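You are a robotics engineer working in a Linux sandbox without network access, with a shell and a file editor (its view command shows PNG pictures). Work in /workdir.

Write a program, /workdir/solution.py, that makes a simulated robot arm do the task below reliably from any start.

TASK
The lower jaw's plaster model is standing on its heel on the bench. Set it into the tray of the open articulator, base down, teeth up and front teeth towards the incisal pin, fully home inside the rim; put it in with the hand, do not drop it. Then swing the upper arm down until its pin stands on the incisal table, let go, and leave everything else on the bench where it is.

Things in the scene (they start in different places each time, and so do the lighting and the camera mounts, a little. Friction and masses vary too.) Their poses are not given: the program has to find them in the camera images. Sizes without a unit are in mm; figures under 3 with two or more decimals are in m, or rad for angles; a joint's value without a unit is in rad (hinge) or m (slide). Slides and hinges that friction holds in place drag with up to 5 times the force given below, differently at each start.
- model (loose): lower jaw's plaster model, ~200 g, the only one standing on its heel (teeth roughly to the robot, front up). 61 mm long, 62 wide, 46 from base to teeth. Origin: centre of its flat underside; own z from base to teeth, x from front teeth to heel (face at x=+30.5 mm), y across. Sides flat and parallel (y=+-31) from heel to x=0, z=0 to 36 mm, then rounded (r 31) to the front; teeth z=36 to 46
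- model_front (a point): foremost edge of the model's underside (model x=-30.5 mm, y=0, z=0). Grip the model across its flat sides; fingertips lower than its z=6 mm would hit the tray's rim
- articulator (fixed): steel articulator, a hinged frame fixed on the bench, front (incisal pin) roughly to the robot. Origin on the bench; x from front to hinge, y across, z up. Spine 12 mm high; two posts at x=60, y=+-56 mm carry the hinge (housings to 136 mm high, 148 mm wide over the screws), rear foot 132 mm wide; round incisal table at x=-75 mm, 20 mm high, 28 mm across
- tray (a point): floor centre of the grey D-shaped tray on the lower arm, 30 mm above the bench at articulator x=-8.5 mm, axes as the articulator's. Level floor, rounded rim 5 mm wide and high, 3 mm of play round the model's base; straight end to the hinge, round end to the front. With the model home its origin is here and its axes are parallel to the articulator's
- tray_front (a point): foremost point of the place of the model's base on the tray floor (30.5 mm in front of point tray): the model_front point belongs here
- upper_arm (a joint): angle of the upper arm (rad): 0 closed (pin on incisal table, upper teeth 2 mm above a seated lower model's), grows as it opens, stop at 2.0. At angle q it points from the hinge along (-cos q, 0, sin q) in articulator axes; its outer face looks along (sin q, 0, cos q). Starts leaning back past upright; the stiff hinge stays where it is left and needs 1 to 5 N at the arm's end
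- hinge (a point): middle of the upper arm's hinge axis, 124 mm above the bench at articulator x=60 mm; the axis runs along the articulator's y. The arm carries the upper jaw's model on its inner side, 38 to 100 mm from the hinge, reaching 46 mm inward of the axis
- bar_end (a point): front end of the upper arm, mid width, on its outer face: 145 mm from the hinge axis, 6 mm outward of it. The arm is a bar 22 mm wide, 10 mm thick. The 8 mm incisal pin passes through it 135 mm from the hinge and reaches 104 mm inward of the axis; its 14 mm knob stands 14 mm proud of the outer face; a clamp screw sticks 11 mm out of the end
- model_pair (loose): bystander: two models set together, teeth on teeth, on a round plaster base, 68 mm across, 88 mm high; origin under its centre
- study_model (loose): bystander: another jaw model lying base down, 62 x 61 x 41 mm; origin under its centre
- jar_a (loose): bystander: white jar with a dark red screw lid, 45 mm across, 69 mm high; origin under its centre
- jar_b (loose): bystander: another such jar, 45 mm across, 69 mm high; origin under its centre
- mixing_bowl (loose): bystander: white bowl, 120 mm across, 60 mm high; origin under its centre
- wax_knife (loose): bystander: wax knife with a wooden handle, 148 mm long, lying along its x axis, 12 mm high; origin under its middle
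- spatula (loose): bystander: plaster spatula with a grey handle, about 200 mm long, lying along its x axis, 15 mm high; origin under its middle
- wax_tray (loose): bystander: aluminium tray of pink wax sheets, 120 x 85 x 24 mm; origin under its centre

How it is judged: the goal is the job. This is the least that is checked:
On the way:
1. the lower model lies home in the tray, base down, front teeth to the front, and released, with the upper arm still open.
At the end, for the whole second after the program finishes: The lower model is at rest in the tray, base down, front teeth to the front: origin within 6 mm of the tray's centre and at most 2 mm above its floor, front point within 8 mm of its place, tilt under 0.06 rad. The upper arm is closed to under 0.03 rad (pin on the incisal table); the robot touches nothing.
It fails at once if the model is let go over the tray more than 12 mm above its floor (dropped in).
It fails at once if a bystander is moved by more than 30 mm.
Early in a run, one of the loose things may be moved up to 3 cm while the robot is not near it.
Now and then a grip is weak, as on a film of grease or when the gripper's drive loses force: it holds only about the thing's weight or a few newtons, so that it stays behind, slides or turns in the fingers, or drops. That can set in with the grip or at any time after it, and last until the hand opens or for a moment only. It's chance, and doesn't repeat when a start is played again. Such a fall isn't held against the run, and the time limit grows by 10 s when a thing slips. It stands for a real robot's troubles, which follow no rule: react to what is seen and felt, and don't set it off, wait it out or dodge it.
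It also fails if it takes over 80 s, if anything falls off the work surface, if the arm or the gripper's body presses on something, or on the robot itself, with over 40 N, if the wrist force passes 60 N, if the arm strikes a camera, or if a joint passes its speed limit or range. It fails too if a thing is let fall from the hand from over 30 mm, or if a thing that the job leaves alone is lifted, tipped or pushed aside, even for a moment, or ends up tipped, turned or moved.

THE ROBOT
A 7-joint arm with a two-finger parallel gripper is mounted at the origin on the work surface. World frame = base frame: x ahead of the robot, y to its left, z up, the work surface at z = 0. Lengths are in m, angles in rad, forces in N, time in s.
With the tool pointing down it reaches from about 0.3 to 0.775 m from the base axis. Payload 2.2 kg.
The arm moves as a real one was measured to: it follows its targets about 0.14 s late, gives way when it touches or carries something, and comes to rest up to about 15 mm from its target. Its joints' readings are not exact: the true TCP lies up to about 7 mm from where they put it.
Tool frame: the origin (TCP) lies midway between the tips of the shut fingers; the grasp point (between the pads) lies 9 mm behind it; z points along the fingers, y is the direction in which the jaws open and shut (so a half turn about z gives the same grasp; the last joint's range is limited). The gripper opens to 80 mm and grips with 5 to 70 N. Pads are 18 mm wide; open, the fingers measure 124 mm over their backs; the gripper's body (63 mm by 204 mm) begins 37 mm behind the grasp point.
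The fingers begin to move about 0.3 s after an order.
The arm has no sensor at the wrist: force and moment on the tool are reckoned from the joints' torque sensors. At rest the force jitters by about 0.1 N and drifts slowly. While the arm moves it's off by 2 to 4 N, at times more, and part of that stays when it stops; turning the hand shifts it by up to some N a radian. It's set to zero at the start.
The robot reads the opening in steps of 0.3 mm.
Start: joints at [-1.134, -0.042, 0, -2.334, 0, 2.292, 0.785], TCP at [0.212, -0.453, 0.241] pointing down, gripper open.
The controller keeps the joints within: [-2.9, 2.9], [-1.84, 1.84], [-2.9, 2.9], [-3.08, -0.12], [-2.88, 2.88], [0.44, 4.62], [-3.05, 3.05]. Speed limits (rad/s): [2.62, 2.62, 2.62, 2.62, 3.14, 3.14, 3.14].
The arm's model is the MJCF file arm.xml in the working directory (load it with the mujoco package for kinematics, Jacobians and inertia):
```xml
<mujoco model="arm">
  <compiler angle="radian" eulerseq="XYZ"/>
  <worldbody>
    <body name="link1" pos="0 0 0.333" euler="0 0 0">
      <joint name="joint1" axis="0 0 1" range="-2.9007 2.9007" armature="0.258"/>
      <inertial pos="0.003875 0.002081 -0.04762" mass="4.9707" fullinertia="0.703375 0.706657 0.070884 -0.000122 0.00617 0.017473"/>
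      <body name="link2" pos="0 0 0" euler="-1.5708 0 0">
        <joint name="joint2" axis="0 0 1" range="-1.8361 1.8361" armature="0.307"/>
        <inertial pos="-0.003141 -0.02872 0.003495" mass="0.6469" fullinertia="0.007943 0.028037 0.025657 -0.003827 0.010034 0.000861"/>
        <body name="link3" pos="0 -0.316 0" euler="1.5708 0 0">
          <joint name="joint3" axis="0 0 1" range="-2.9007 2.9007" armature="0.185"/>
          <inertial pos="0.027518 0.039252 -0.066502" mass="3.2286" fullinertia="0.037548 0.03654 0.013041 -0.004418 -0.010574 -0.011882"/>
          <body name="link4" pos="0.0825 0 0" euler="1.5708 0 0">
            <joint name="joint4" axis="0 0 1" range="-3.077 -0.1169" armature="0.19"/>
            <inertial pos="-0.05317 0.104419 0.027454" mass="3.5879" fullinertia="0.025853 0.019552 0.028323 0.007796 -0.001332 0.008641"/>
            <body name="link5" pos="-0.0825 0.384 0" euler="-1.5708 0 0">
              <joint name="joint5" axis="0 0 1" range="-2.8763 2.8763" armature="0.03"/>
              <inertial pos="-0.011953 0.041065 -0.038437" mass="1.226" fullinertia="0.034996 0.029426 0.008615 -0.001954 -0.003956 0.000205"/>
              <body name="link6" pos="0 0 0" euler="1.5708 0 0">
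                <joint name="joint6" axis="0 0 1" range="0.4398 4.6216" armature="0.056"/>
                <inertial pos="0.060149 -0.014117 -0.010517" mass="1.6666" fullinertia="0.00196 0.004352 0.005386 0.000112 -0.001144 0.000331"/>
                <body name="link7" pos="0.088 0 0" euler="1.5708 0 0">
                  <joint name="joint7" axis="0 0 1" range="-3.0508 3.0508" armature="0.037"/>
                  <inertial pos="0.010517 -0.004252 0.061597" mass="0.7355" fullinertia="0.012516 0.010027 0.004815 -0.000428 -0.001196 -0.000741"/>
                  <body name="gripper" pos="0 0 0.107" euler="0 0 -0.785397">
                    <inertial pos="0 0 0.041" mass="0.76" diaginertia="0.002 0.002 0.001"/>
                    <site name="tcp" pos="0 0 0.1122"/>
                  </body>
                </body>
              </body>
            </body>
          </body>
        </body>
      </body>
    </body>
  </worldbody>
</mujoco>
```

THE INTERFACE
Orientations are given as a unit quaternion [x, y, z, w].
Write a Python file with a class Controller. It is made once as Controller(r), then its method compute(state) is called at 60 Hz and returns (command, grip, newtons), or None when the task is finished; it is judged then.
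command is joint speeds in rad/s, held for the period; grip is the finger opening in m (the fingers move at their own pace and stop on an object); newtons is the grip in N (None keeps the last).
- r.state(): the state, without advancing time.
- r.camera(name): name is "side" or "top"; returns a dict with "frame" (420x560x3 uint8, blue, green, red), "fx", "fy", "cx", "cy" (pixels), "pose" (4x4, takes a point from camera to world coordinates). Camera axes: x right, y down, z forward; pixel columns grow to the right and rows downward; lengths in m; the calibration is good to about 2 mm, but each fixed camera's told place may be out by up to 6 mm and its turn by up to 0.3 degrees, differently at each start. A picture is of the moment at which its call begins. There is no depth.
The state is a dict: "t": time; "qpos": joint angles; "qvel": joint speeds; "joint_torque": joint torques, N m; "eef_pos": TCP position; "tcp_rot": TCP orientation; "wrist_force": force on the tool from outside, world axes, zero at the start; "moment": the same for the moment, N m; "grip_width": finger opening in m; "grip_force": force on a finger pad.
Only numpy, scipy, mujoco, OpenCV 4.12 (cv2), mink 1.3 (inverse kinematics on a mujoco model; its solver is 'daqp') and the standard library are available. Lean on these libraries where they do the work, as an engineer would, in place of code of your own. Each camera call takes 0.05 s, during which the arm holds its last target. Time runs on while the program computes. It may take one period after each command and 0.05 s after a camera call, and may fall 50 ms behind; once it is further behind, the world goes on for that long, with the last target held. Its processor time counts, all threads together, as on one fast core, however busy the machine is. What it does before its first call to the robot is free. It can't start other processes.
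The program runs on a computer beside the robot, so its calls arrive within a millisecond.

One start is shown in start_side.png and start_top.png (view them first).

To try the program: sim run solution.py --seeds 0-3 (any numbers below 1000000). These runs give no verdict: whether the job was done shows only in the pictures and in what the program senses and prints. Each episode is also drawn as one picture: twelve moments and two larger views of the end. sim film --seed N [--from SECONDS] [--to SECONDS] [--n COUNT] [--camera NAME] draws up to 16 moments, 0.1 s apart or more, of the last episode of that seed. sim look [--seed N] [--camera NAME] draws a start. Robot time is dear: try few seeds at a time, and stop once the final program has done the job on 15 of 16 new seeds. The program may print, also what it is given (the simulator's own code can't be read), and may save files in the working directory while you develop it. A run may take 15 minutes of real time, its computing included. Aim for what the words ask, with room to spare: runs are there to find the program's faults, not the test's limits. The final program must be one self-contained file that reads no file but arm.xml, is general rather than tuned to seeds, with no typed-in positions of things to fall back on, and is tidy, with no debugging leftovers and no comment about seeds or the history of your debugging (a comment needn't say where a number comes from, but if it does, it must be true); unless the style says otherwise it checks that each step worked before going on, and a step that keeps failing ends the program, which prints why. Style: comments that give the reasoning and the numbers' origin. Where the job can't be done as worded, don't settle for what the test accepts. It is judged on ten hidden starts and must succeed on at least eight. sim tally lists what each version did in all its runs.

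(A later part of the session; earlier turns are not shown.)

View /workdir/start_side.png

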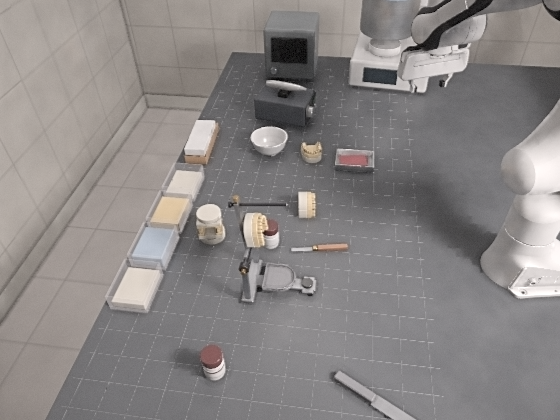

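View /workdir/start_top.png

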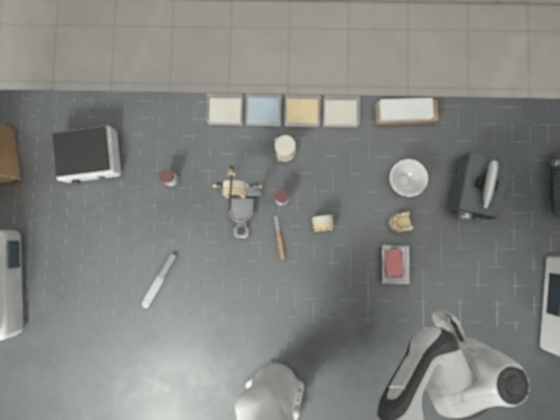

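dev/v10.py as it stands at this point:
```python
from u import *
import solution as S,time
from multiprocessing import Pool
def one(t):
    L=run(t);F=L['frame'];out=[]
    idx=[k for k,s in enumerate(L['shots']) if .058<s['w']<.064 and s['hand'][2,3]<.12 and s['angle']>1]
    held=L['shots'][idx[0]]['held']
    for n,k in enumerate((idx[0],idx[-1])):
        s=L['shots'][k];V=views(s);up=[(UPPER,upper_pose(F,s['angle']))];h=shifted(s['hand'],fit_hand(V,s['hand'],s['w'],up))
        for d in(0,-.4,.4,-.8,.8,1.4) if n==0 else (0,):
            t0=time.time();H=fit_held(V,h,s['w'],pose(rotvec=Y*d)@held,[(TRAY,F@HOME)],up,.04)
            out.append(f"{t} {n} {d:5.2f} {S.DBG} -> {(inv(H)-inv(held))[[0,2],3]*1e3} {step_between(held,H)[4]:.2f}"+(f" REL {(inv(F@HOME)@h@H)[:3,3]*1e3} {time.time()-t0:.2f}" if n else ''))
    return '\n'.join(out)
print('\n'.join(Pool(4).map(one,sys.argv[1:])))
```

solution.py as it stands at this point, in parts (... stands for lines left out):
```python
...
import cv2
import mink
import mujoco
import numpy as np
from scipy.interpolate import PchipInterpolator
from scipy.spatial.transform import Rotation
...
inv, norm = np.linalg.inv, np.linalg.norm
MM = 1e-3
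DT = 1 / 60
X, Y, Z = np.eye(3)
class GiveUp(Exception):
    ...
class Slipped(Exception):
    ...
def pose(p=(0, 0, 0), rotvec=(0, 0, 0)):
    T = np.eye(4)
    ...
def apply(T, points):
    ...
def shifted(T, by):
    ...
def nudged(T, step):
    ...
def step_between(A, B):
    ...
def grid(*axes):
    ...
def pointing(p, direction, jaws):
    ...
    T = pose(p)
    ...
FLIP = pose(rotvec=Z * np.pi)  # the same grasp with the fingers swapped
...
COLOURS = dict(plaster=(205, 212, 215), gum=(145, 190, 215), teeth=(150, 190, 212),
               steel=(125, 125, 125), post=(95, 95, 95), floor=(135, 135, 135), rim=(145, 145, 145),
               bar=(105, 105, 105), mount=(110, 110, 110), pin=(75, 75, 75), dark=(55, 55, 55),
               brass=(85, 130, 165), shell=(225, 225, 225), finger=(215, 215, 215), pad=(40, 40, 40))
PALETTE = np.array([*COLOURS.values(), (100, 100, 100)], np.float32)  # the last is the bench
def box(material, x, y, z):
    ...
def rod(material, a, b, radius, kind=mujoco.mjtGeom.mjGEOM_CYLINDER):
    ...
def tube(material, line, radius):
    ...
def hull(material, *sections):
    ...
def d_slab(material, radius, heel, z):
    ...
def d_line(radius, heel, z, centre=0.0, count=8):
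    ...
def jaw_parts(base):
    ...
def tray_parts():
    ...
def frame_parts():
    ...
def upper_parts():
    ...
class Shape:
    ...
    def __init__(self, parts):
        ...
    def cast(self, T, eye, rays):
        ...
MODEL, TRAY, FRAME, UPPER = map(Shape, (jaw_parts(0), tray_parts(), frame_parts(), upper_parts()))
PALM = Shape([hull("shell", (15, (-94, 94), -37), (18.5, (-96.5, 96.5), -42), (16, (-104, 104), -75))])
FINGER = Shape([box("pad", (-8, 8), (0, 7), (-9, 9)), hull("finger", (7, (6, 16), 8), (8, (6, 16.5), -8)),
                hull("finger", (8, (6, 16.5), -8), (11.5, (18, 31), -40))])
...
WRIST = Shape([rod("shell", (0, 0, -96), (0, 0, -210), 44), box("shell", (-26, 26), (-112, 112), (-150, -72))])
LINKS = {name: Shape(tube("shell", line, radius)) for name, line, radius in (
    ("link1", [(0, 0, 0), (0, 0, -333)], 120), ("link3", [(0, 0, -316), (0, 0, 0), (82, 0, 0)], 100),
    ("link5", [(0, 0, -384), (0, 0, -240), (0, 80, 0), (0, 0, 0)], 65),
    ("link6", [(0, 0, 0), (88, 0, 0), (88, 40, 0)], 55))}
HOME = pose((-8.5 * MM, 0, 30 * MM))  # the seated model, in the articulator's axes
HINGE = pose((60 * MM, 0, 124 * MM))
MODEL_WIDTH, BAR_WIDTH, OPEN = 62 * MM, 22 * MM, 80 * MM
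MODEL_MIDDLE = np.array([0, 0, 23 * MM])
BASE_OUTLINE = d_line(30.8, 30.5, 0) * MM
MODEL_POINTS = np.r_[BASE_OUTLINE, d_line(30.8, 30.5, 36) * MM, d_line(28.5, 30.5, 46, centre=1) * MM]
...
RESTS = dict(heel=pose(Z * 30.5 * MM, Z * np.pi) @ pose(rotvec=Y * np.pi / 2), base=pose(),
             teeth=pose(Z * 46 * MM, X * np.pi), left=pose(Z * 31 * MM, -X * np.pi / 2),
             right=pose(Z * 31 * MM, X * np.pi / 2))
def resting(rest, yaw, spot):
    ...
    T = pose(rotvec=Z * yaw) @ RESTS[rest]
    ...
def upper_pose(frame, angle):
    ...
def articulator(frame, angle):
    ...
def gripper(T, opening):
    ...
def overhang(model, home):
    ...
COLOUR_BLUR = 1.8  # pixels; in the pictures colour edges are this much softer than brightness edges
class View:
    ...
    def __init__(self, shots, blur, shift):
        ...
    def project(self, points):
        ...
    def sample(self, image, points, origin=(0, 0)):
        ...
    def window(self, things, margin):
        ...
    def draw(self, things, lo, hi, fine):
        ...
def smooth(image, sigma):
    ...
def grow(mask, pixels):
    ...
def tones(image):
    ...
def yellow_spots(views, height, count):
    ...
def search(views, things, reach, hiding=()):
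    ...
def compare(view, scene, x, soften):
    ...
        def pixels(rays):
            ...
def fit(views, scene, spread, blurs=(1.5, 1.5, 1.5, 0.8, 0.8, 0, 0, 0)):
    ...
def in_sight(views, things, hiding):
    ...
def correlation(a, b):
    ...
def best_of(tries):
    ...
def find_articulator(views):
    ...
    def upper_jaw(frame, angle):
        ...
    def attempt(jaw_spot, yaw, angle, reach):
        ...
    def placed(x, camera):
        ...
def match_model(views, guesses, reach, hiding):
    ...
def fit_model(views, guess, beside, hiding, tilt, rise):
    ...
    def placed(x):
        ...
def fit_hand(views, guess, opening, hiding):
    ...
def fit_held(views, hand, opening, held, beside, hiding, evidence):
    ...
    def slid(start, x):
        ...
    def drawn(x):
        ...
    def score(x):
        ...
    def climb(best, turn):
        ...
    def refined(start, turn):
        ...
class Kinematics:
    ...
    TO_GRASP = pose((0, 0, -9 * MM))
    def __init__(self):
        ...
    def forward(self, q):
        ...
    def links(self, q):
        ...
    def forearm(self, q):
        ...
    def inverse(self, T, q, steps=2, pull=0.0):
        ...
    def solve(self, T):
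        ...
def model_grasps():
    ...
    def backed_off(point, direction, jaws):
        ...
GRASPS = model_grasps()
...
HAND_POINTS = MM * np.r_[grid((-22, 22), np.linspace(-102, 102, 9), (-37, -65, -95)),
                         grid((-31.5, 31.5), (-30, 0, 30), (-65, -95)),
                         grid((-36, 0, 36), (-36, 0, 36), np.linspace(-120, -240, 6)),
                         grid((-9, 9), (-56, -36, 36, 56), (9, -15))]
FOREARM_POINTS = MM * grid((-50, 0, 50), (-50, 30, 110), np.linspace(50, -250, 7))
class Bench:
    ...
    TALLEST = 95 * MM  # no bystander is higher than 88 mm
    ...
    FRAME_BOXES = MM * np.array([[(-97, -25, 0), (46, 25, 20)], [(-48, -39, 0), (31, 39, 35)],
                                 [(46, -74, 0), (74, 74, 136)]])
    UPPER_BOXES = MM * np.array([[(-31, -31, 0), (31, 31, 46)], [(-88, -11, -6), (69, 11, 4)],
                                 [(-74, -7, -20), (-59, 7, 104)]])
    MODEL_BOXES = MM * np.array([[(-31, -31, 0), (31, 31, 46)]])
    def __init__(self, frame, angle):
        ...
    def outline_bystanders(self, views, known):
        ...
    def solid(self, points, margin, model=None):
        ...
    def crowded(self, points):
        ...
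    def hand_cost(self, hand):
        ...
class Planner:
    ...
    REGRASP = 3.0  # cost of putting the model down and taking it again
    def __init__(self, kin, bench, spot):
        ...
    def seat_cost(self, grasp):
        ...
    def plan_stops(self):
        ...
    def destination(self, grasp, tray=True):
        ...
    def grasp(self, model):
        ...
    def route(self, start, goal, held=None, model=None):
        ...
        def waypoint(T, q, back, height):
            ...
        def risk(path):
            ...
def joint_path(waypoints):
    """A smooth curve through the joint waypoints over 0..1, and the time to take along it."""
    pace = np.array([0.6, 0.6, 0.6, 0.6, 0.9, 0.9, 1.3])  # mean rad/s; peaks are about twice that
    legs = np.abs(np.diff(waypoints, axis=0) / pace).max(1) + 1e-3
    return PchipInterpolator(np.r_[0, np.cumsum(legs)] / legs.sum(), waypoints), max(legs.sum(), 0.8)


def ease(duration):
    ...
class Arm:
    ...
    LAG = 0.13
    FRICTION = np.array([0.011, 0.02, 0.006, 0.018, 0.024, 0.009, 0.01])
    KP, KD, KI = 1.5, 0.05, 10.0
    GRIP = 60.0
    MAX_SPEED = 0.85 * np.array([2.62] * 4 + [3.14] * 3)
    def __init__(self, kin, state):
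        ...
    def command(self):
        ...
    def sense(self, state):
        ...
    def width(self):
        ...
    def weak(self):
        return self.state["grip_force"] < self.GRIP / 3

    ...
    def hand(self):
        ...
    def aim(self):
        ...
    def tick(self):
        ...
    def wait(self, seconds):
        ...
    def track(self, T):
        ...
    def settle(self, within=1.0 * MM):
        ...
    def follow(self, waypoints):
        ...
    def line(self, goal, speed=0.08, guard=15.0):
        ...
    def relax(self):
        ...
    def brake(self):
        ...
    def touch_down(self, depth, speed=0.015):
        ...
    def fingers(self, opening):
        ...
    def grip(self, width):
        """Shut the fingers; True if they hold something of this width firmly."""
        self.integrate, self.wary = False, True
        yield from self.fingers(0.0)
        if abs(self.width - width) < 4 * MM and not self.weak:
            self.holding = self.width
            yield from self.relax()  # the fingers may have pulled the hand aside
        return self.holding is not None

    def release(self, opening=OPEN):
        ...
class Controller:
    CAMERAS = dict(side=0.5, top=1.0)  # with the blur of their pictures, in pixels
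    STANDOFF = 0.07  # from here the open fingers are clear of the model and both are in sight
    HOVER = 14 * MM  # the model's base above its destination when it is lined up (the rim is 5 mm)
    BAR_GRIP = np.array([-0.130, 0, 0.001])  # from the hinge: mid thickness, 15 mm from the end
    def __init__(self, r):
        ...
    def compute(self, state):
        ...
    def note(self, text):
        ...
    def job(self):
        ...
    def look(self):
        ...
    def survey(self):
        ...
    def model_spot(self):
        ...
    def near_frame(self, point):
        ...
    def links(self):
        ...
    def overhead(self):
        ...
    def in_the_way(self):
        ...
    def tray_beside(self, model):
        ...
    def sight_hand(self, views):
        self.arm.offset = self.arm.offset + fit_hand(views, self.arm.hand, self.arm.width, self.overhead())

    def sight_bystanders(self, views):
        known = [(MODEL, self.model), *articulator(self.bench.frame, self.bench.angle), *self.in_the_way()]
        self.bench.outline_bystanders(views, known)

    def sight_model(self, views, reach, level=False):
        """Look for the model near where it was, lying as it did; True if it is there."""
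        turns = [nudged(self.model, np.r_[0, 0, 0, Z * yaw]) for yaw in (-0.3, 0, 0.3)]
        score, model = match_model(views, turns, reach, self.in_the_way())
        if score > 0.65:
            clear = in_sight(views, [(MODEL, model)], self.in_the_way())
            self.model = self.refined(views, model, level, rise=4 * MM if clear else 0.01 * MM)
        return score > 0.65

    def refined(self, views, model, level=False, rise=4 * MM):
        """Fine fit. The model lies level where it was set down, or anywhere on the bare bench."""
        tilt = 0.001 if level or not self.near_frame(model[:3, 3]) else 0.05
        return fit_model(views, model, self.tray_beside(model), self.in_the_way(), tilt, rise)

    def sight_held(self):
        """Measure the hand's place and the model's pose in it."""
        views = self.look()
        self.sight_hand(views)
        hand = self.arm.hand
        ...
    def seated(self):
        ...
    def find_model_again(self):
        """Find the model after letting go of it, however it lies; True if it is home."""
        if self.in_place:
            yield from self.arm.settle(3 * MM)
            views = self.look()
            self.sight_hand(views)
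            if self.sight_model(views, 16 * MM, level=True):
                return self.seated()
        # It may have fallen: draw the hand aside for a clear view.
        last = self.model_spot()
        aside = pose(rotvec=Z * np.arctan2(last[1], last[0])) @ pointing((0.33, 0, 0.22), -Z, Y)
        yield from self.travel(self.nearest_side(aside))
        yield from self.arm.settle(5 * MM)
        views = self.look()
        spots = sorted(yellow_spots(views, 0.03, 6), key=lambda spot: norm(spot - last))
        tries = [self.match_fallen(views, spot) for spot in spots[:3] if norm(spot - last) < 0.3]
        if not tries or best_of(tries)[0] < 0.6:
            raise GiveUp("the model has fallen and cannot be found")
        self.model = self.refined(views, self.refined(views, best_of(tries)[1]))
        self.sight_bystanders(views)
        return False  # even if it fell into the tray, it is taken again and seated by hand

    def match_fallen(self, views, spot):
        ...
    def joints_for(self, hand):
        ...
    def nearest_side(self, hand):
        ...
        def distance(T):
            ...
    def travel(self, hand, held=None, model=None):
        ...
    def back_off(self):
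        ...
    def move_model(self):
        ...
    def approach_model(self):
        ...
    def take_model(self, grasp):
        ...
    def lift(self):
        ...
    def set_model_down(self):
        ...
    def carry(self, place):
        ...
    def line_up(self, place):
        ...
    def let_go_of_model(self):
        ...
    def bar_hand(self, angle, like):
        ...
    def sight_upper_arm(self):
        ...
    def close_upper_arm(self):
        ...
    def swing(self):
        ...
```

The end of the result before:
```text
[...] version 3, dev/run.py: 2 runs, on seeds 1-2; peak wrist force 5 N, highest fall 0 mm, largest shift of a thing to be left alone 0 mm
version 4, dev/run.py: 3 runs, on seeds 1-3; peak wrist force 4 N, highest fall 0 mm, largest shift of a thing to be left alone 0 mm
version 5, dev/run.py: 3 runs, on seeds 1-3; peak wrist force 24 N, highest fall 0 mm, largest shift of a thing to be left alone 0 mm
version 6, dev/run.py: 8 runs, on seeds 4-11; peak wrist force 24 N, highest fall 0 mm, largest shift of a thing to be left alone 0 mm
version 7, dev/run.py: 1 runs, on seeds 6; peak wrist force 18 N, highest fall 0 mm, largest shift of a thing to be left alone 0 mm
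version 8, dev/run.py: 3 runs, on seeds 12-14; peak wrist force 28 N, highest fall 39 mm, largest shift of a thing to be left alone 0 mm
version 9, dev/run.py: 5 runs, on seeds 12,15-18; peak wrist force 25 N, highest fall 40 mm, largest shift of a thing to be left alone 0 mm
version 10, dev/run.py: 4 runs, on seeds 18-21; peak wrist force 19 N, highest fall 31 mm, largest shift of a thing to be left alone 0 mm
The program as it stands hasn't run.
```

```bash
cd /workdir && sed -n 1098,1300p solution.py
```

```text

    # ---- the model
    def move_model(self):
        """Take the model and set it into the tray or, if that grasp cannot, down for another one."""
        self.in_place = False  # whether self.model can be trusted when the hand lets go
        grasp = yield from self.approach_model()
        if grasp is None:
            return
        if (yield from self.take_model(grasp)):
            yield from self.lift()
            self.in_place = yield from self.set_model_down()
        yield from self.arm.release()
        yield from self.back_off()

    def approach_model(self):
        """Stand before the model, ready to take it; returns the grasp, or None if it is not there."""
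        arm, grasp = self.arm, None
        # It or a neighbour may have been moved meanwhile: look until the hand stands right before it.
        for _ in range(5):
            tried, grasp = grasp, self.planner.grasp(self.model)
            ready = self.model @ grasp @ pose(-Z * self.STANDOFF)
            miss = step_between(arm.aim, ready)
            if tried is None or norm(miss[3:]) > 0.6:
                yield from self.travel(ready, model=self.model)
            else:
                yield from arm.line(ready)
                if norm(miss[:3]) < 15 * MM:
                    return grasp
            yield from arm.settle(2 * MM)
            views = self.look()
            self.sight_hand(views)
            if self.first_try:  # things are only moved early on; later ones were seen from a better place
                if not self.sight_model(views, 40 * MM):
                    break
                self.sight_bystanders(views)
        self.note("the model is not where it was")
        return None

    def take_model(self, grasp):
        arm = self.arm
        if not (yield from arm.line(self.model @ grasp, speed=0.06)):
            self.note("the hand met something on its way to the model")
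            self.planner.blocked.append(grasp)
            return False
        yield from arm.settle()
        # The pads will centre the model and square it up; along them it stays where it stands.
        slide = apply(inv(arm.hand) @ self.model, MODEL_MIDDLE) - apply(inv(grasp), MODEL_MIDDLE)
        self.held = shifted(inv(grasp), slide * (1, 0, 1))
        if not (yield from arm.grip(MODEL_WIDTH)):
            self.note(f"no firm grip ({arm.width / MM:.0f} mm, {arm.state['grip_force']:.0f} N)")
            self.in_place = abs(arm.width - MODEL_WIDTH) < 4 * MM
            return False
        arm.integrate = True
        return True

    def lift(self):
        """Straight up off the support, then on to where the gripper's body can swing round."""
        start = self.arm.aim
        yield from self.arm.line(shifted(start, Z * 0.02))
        self.arm.wary = False
        back = -0.04 * start[:3, 3] * (1, 1, 0) / norm(start[:2, 3])
        yield from self.arm.line(shifted(start, back + Z * max(0.09 - start[2, 3], 0.03)), speed=0.12)

    def set_model_down(self):
        """True if it went down as planned; False if it had to be put down in some other pose."""
        arm, misses = self.arm, 0
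        for _ in range(6):
            # If it twice would not go into the tray, it is not held as believed: take it afresh.
            _, place = self.planner.destination(inv(self.held), tray=misses < 2)
            if place is None:
                raise GiveUp("the model has turned in the fingers so that it cannot be set down")
            yield from self.carry(place)
            if not (yield from self.line_up(place)):
                self.note("the model has moved in the fingers")
                continue
            yield from arm.touch_down(self.HOVER + 8 * MM)
            if place is not self.home:
                self.model = shifted(place, (arm.hand @ self.held - place)[:3, 3] * (1, 1, 0))
                return misses < 2 and abs((arm.hand @ self.held - place)[2, 3]) < 10 * MM
            self.sight_held()
            if self.seated():
                self.model = resting("base", np.arctan2(self.model[1, 0], self.model[0, 0]),
                                     np.r_[self.model[:2, 3], self.home[2, 3]])
                return True
            self.note("the model is not down in the tray")
            misses, arm.integrate = misses + 1, True
            yield from arm.line(shifted(arm.aim, Z * self.HOVER))
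        raise GiveUp("the model would not go down into its place")

    def carry(self, place):
        """Bring the model near its place: to the tray from the front, under the pin."""
        arm = self.arm
        hover = shifted(place, Z * self.HOVER) @ inv(self.held)
        gap = step_between(arm.aim, hover)
        if norm(gap[:3]) < 0.03 and norm(gap[3:]) < 0.5:
            return
        entry = shifted(hover, Z * 0.02 - 0.04 * self.home[:3, 0] if place is self.home else Z * 0.03)
        goal = self.joints_for(entry)
        if goal is not None and abs(goal[6] - arm.reference[6]) > 1 and not self.near_frame(arm.aim[:3, 3]):
            # Turn it first, low over the free bench it came from, where a fall does least harm.
            turned = np.r_[arm.reference[:6], goal[6]]
            yield from arm.follow(self.planner.route(arm.reference, turned, self.held))
            if arm.weak:
                raise Slipped
        yield from self.travel(entry, held=self.held)
        # Had it turned or slid in the fingers, it could strike the rim on the way down.
        yield from arm.settle(3 * MM)
        self.sight_held()

    def line_up(self, place):
        """Hold the model right above its place, by sight. False if that needs another plan."""
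        arm, hover = self.arm, shifted(place, Z * self.HOVER)
        for looks_left in (2, 1, 0):
            goal = hover @ inv(self.held)
            miss = step_between(arm.aim, goal)
            if norm(miss[3:]) > 0.5 or self.bench.hand_cost(place @ inv(self.held)) == np.inf:
                self.evidence += 0.04  # so that a shadow mistaken for a turn cannot mislead for ever
                return False
            if not (yield from arm.line(goal, speed=0.06)):
                return False
            if place is not self.home or not looks_left or norm(miss[:3]) < 2.5 * MM:
                break
            yield from arm.settle()
            self.sight_held()
        yield from arm.settle()
        return True

    def let_go_of_model(self):
        """After a slip: stop and open the hand, but set the model down first if it still hangs in it."""
        arm = self.arm
        self.model, self.in_place = arm.hand @ self.held, False
        yield from arm.brake()
        yield from arm.fingers(0.0)
        if arm.width > 10 * MM:
            yield from arm.touch_down(arm.hand[2, 3] - 0.02, speed=0.03)
            yield from arm.release()
        yield from arm.line(shifted(arm.aim @ pose(-Z * 0.04), Z * 0.02), speed=0.12)
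        arm.opening, arm.integrate = OPEN, True

    # ---- the upper arm
    def bar_hand(self, angle, like):
        """The hand at the bar's grip point, turned as in pose `like`."""
        point = apply(self.bench.frame @ HINGE @ pose(rotvec=Y * angle), self.BAR_GRIP)
        return shifted(like, point - like[:3, 3])

    def sight_upper_arm(self):
        """Measure the upper arm's angle from the side; the robot hides it from above."""
        views, frame, hand = self.look()[:1], self.bench.frame, self.arm.hand
        hiding = [*gripper(hand, self.arm.width), (WRIST, hand), *self.links()]
        beside = [(MODEL, self.model)]
        _, angle = best_of([(search(views, [(UPPER, upper_pose(frame, a))], 0, hiding)[0], a)
                            for a in np.arange(0, 2.01, 0.05)])
        x = fit(views, lambda x, _: ([(UPPER, upper_pose(frame, angle + x[0])), *beside], hiding), [0.1])
        self.bench.angle = angle + x[0]

    def close_upper_arm(self):
        """Pinch the bar across its width and lead it down; it pivots between the pads."""
        arm = self.arm
        down = pointing(np.zeros(3), -Z, self.bench.frame[:3, 1])
        above = self.nearest_side(shifted(self.bar_hand(self.bench.angle, down), Z * self.STANDOFF))
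        arm.opening = 60 * MM
        yield from self.travel(above, model=self.model)
        felt = False
        try:
            if (yield from arm.line(self.bar_hand(self.bench.angle, above))):
                yield from arm.settle()
                if (yield from arm.grip(BAR_WIDTH)):
                    felt = yield from self.swing()
        except Slipped:
            self.note("the bar slipped")
        yield from arm.release(60 * MM)
        yield from self.back_off()
        yield from arm.settle(3 * MM)
        self.sight_upper_arm()
        self.note(f"the upper arm stands at {self.bench.angle:.3f} rad")
        return felt and self.bench.angle < 0.03

    def swing(self):
        """Lead the bar along its arc; True once the pin is felt to stand on the table."""
        arm = self.arm
        start, unloaded = arm.aim, arm.force
        angle, rate = self.bench.angle, 0.0
        # The arc is laid through where the hand is, so that the grip starts free of strain.
        slack = start[:3, 3] - self.bar_hand(angle, start)[:3, 3]
        hinge = shifted(self.bench.frame @ HINGE, slack)
        while True:
            x, _, z = apply(inv(hinge), arm.hand[:3, 3])
            reached = np.arctan2(z, -x)
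            push = (arm.force - unloaded) @ hinge[:3, :3] @ (np.sin(reached), 0, np.cos(reached))
            if reached > 0.2:
                self.drag += 0.05 * (push - self.drag)
            elif push > self.drag + 10:
                return True
            # The hinge drags with 28 N at most (5 x 5 N at the bar's end); the wrist may take 60.
            if norm(arm.force - unloaded) > 45 or reached < -0.15:
                return False
            rate = min(rate + 1.0 * DT, np.clip(1.6 * reached - 0.1, 0.1, 0.7))
            angle -= rate * DT
            yield from arm.track(shifted(self.bar_hand(angle, start), slack))
```

```bash
cd /workdir && cp solution.py dev/sol_v10.py && cat > dev/ed20.py <<'EOF'
s=open('/workdir/solution.py').read()
def rep(a,b):
    global s
    assert s.count(a)==1,(s.count(a),a)
    s=s.replace(a,b)
rep('''self.state["grip_force"] < self.GRIP / 3''','''self.state["grip_force"] < 0.6 * self.GRIP''')
rep('''np.array([0.6, 0.6, 0.6, 0.6, 0.9, 0.9, 1.3])''','''np.array([0.72, 0.72, 0.72, 0.72, 1.0, 1.0, 1.3])''')
rep('''        self.integrate, self.wary = False, True
        yield from self.fingers(0.0)
        if abs(self.width - width) < 4 * MM and not self.weak:
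            self.holding = self.width
            yield from self.relax()  # the fingers may have pulled the hand aside
        return''','''        self.integrate, self.wary = False, True
        yield from self.fingers(0.0)
        yield from self.relax()  # the fingers may have pulled the hand aside
        if abs(self.width - width) < 4 * MM and not self.weak:
            self.holding = self.width
        return''')
rep('''    def sight_model(self, views, reach, level=False):
        """Look for the model near where it was, lying as it did; True if it is there."""
        turns = [nudged(self.model, np.r_[0, 0, 0, Z * yaw]) for yaw in (-0.3, 0, 0.3)]
        score, model = match_model(views, turns, reach, self.in_the_way())
        if score > 0.65:
            clear = in_sight(views, [(MODEL, model)], self.in_the_way())
            self.model = self.refined(views, model, level, rise=4 * MM if clear else 0.01 * MM)
        return score > 0.65

    def refined(self, views, model, level=False, rise=4 * MM):
        """Fine fit. The model lies level where it was set down, or anywhere on the bare bench."""
        tilt = 0.001 if level or not self.near_frame(model[:3, 3]) else 0.05
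        return fit_model(views, model, self.tray_beside(model), self.in_the_way(), tilt, rise)
''','''    def sight_model(self, views, reach, set_down=False):
        """Look for the model near where it was, lying as it did; True if it is there."""
        turns = [nudged(self.model, np.r_[0, 0, 0, Z * yaw]) for yaw in (-0.3, 0, 0.3)]
        score, model = match_model(views, turns, reach, self.in_the_way())
        if score <= 0.65:
            return False
        step = step_between(self.model, model)
        if set_down and norm(step[:3]) < 6 * MM and norm(step[3:]) < 0.1:
            model = self.model  # where the hand left it is a better start than the coarse match
        # Its height is known where it was set down, and cannot be told by one camera alone.
        free = not set_down and in_sight(views, [(MODEL, model)], self.in_the_way())
        self.model = self.refined(views, model, free)
        return True

    def refined(self, views, model, free=True):
        """Fine fit. Unless `free`, it keeps its height and tilt; on the bare bench it never tilts."""
        tilt = 0.05 if free and self.near_frame(model[:3, 3]) else 0.001
        rise = 4 * MM if free else 0.01 * MM
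        return fit_model(views, model, self.tray_beside(model), self.in_the_way(), tilt, rise)
''')
rep("self.sight_model(views, 16 * MM, level=True)","self.sight_model(views, 16 * MM, set_down=True)")
rep('''        if (yield from self.take_model(grasp)):
            yield from self.lift()
            self.in_place''','''        if (yield from self.take_model(grasp)) and (yield from self.lift()):
            self.in_place''')
a=s.index("    def lift(self):"); b=s.index("    def set_model_down")
s=s[:a]+'''    def lift(self):
        """Straight up off the support. If the grip goes weak meanwhile, back down, and False."""
        arm, start = self.arm, self.arm.aim
        try:
            yield from arm.line(shifted(start, Z * 0.02))
        except Slipped:
            if abs(arm.width - MODEL_WIDTH) > 4 * MM:
                raise
            self.note(f"the grip went weak ({arm.state['grip_force']:.0f} N)")
            arm.holding, self.in_place = None, True
            yield from arm.brake()
            yield from arm.line(start, guard=10.0)
            return False
        arm.wary = False
        return True

'''+s[b:]
a=s.index("    def carry(self"); b=s.index("    def line_up")
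s=s[:a]+'''    def carry(self, place):
        """Bring the model near its place: to the tray from the front, under the pin."""
        arm, start = self.arm, self.arm.aim
        hover = shifted(place, Z * self.HOVER) @ inv(self.held)
        gap = step_between(start, hover)
        if norm(gap[:3]) > 0.03 or norm(gap[3:]) > 0.5:
            # First up and back, to where the gripper's body can swing round.
            back = -0.04 * start[:3, 3] * (1, 1, 0) / norm(start[:2, 3])
            yield from arm.line(shifted(start, back + Z * max(0.09 - start[2, 3], 0.01)), speed=0.12)
            entry = shifted(hover, Z * 0.02 - 0.04 * self.home[:3, 0] if place is self.home else Z * 0.03)
            if place is self.home and not self.near_frame(start[:3, 3]):
                yield from self.turn_over(entry)
            yield from self.travel(entry, held=self.held)
        # Had it turned or slid in the fingers, it could strike the rim on the way down.
        yield from arm.settle(3 * MM)
        self.sight_held()

    def turn_over(self, hand):
        """Make the last joint's turn to this pose here, low over the free bench, where a fall does least harm."""
        arm, goal = self.arm, self.joints_for(hand)
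        if goal is not None and abs(goal[6] - arm.reference[6]) > 1:
            yield from arm.follow(self.planner.route(arm.reference, np.r_[arm.reference[:6], goal[6]], self.held))
        if arm.weak:
            raise Slipped

'''+s[b:]
rep('''            yield from arm.release()
        yield from arm.line(shifted(arm.aim @ pose(-Z * 0.04), Z * 0.02), speed=0.12)
        arm.opening''','''            yield from arm.release()
            yield from self.back_off()
        else:
            yield from arm.line(shifted(arm.aim @ pose(-Z * 0.04), Z * 0.02), speed=0.12)
        arm.opening''')
open('/workdir/solution.py','w').write(s)
EOF
python dev/ed20.py && python -c "import solution" && cat > dev/gf.py <<'EOF'
import pickle,glob,numpy as np
for f in sorted(glob.glob('/workdir/data/run*.pk'))[-22:]:
    L=pickle.load(open(f,'rb'))['log']
    t=np.array([l[0]['t'] for l in L]);g=np.array([l[0]['grip_force'] for l in L]);w=np.array([l[0]['grip_width'] for l in L])
    on=g>45; out=[]
    i=0
    held=(g>2)
    idx=np.flatnonzero(np.diff(np.r_[0,held,0]))
    for a,b in zip(idx[::2],idx[1::2]):
        if b-a>40: out.append(f"{t[a]:.0f}-{t[b-1]:.0f}s w{w[a+15]*1e3:.0f} min{g[a+15:b-15].min():.0f}")
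    print(f[-10:],out)
EOF
python dev/gf.py
```

```text
25240.5.pk ['8-20s w62 min60', '28-35s w22 min60']
25242.5.pk ['9-23s w62 min52', '30-37s w22 min60']
25296.2.pk ['9-12s w62 min3', '23-34s w62 min22', '42-49s w22 min60']
25355.4.pk ['9-20s w62 min60', '28-34s w22 min60']
25358.9.pk ['9-21s w62 min60', '28-35s w22 min60']
25406.6.pk ['7-21s w62 min60', '28-35s w22 min60']
25473.3.pk ['7-20s w62 min28', '28-35s w22 min60']
26550.0.pk ['8-19s w62 min60', '26-36s w62 min60', '43-50s w22 min60']
26720.1.pk ['9-11s w62 min60', '15-16s w77 min7']
26870.6.pk ['11-14s w62 min60', '17-18s w29 min6', '29-42s w61 min30', '52-61s w62 min60', '69-75s w22 min60']
26997.7.pk ['7-11s w62 min60', '25-38s w62 min60', '45-52s w22 min60']
27179.1.pk ['8-11s w62 min24', '20-31s w62 min60', '39-44s w22 min60']
27287.5.pk ['7-10s w62 min60', '22-34s w62 min60', '40-47s w22 min60']
27559.0.pk ['9-11s w62 min60', '21-29s w62 min19', '39-42s w62 min6', '52-66s w62 min60', '73-78s w22 min60']
27571.6.pk ['9-11s w62 min60', '21-29s w62 min19', '39-42s w62 min6', '52-66s w62 min60', '73-80s w22 min60']
27717.4.pk ['8-13s w62 min60', '23-33s w62 min60', '42-48s w22 min60']
27931.9.pk ['10-15s w62 min60']
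28293.1.pk ['9-15s w62 min60', '25-35s w61 min60', '41-50s w61 min60', '58-59s w62 min20', '69-78s w62 min60']
28420.7.pk ['9-14s w62 min60', '15-16s w8 min56', '27-36s w62 min60', '43-50s w22 min60']
28590.0.pk ['8-10s w62 min10', '20-28s w61 min60', '39-47s w62 min60', '48-49s w55 min71', '60-69s w62 min60', '77-78s w22 min60']
28598.9.pk ['8-10s w62 min10', '20-28s w61 min60', '39-47s w62 min60', '48-49s w55 min71', '60-69s w62 min60', '77-83s w22 min60']
28675.5.pk ['8-22s w62 min60', '30-32s w22 min60', '39-43s w22 min60']
```

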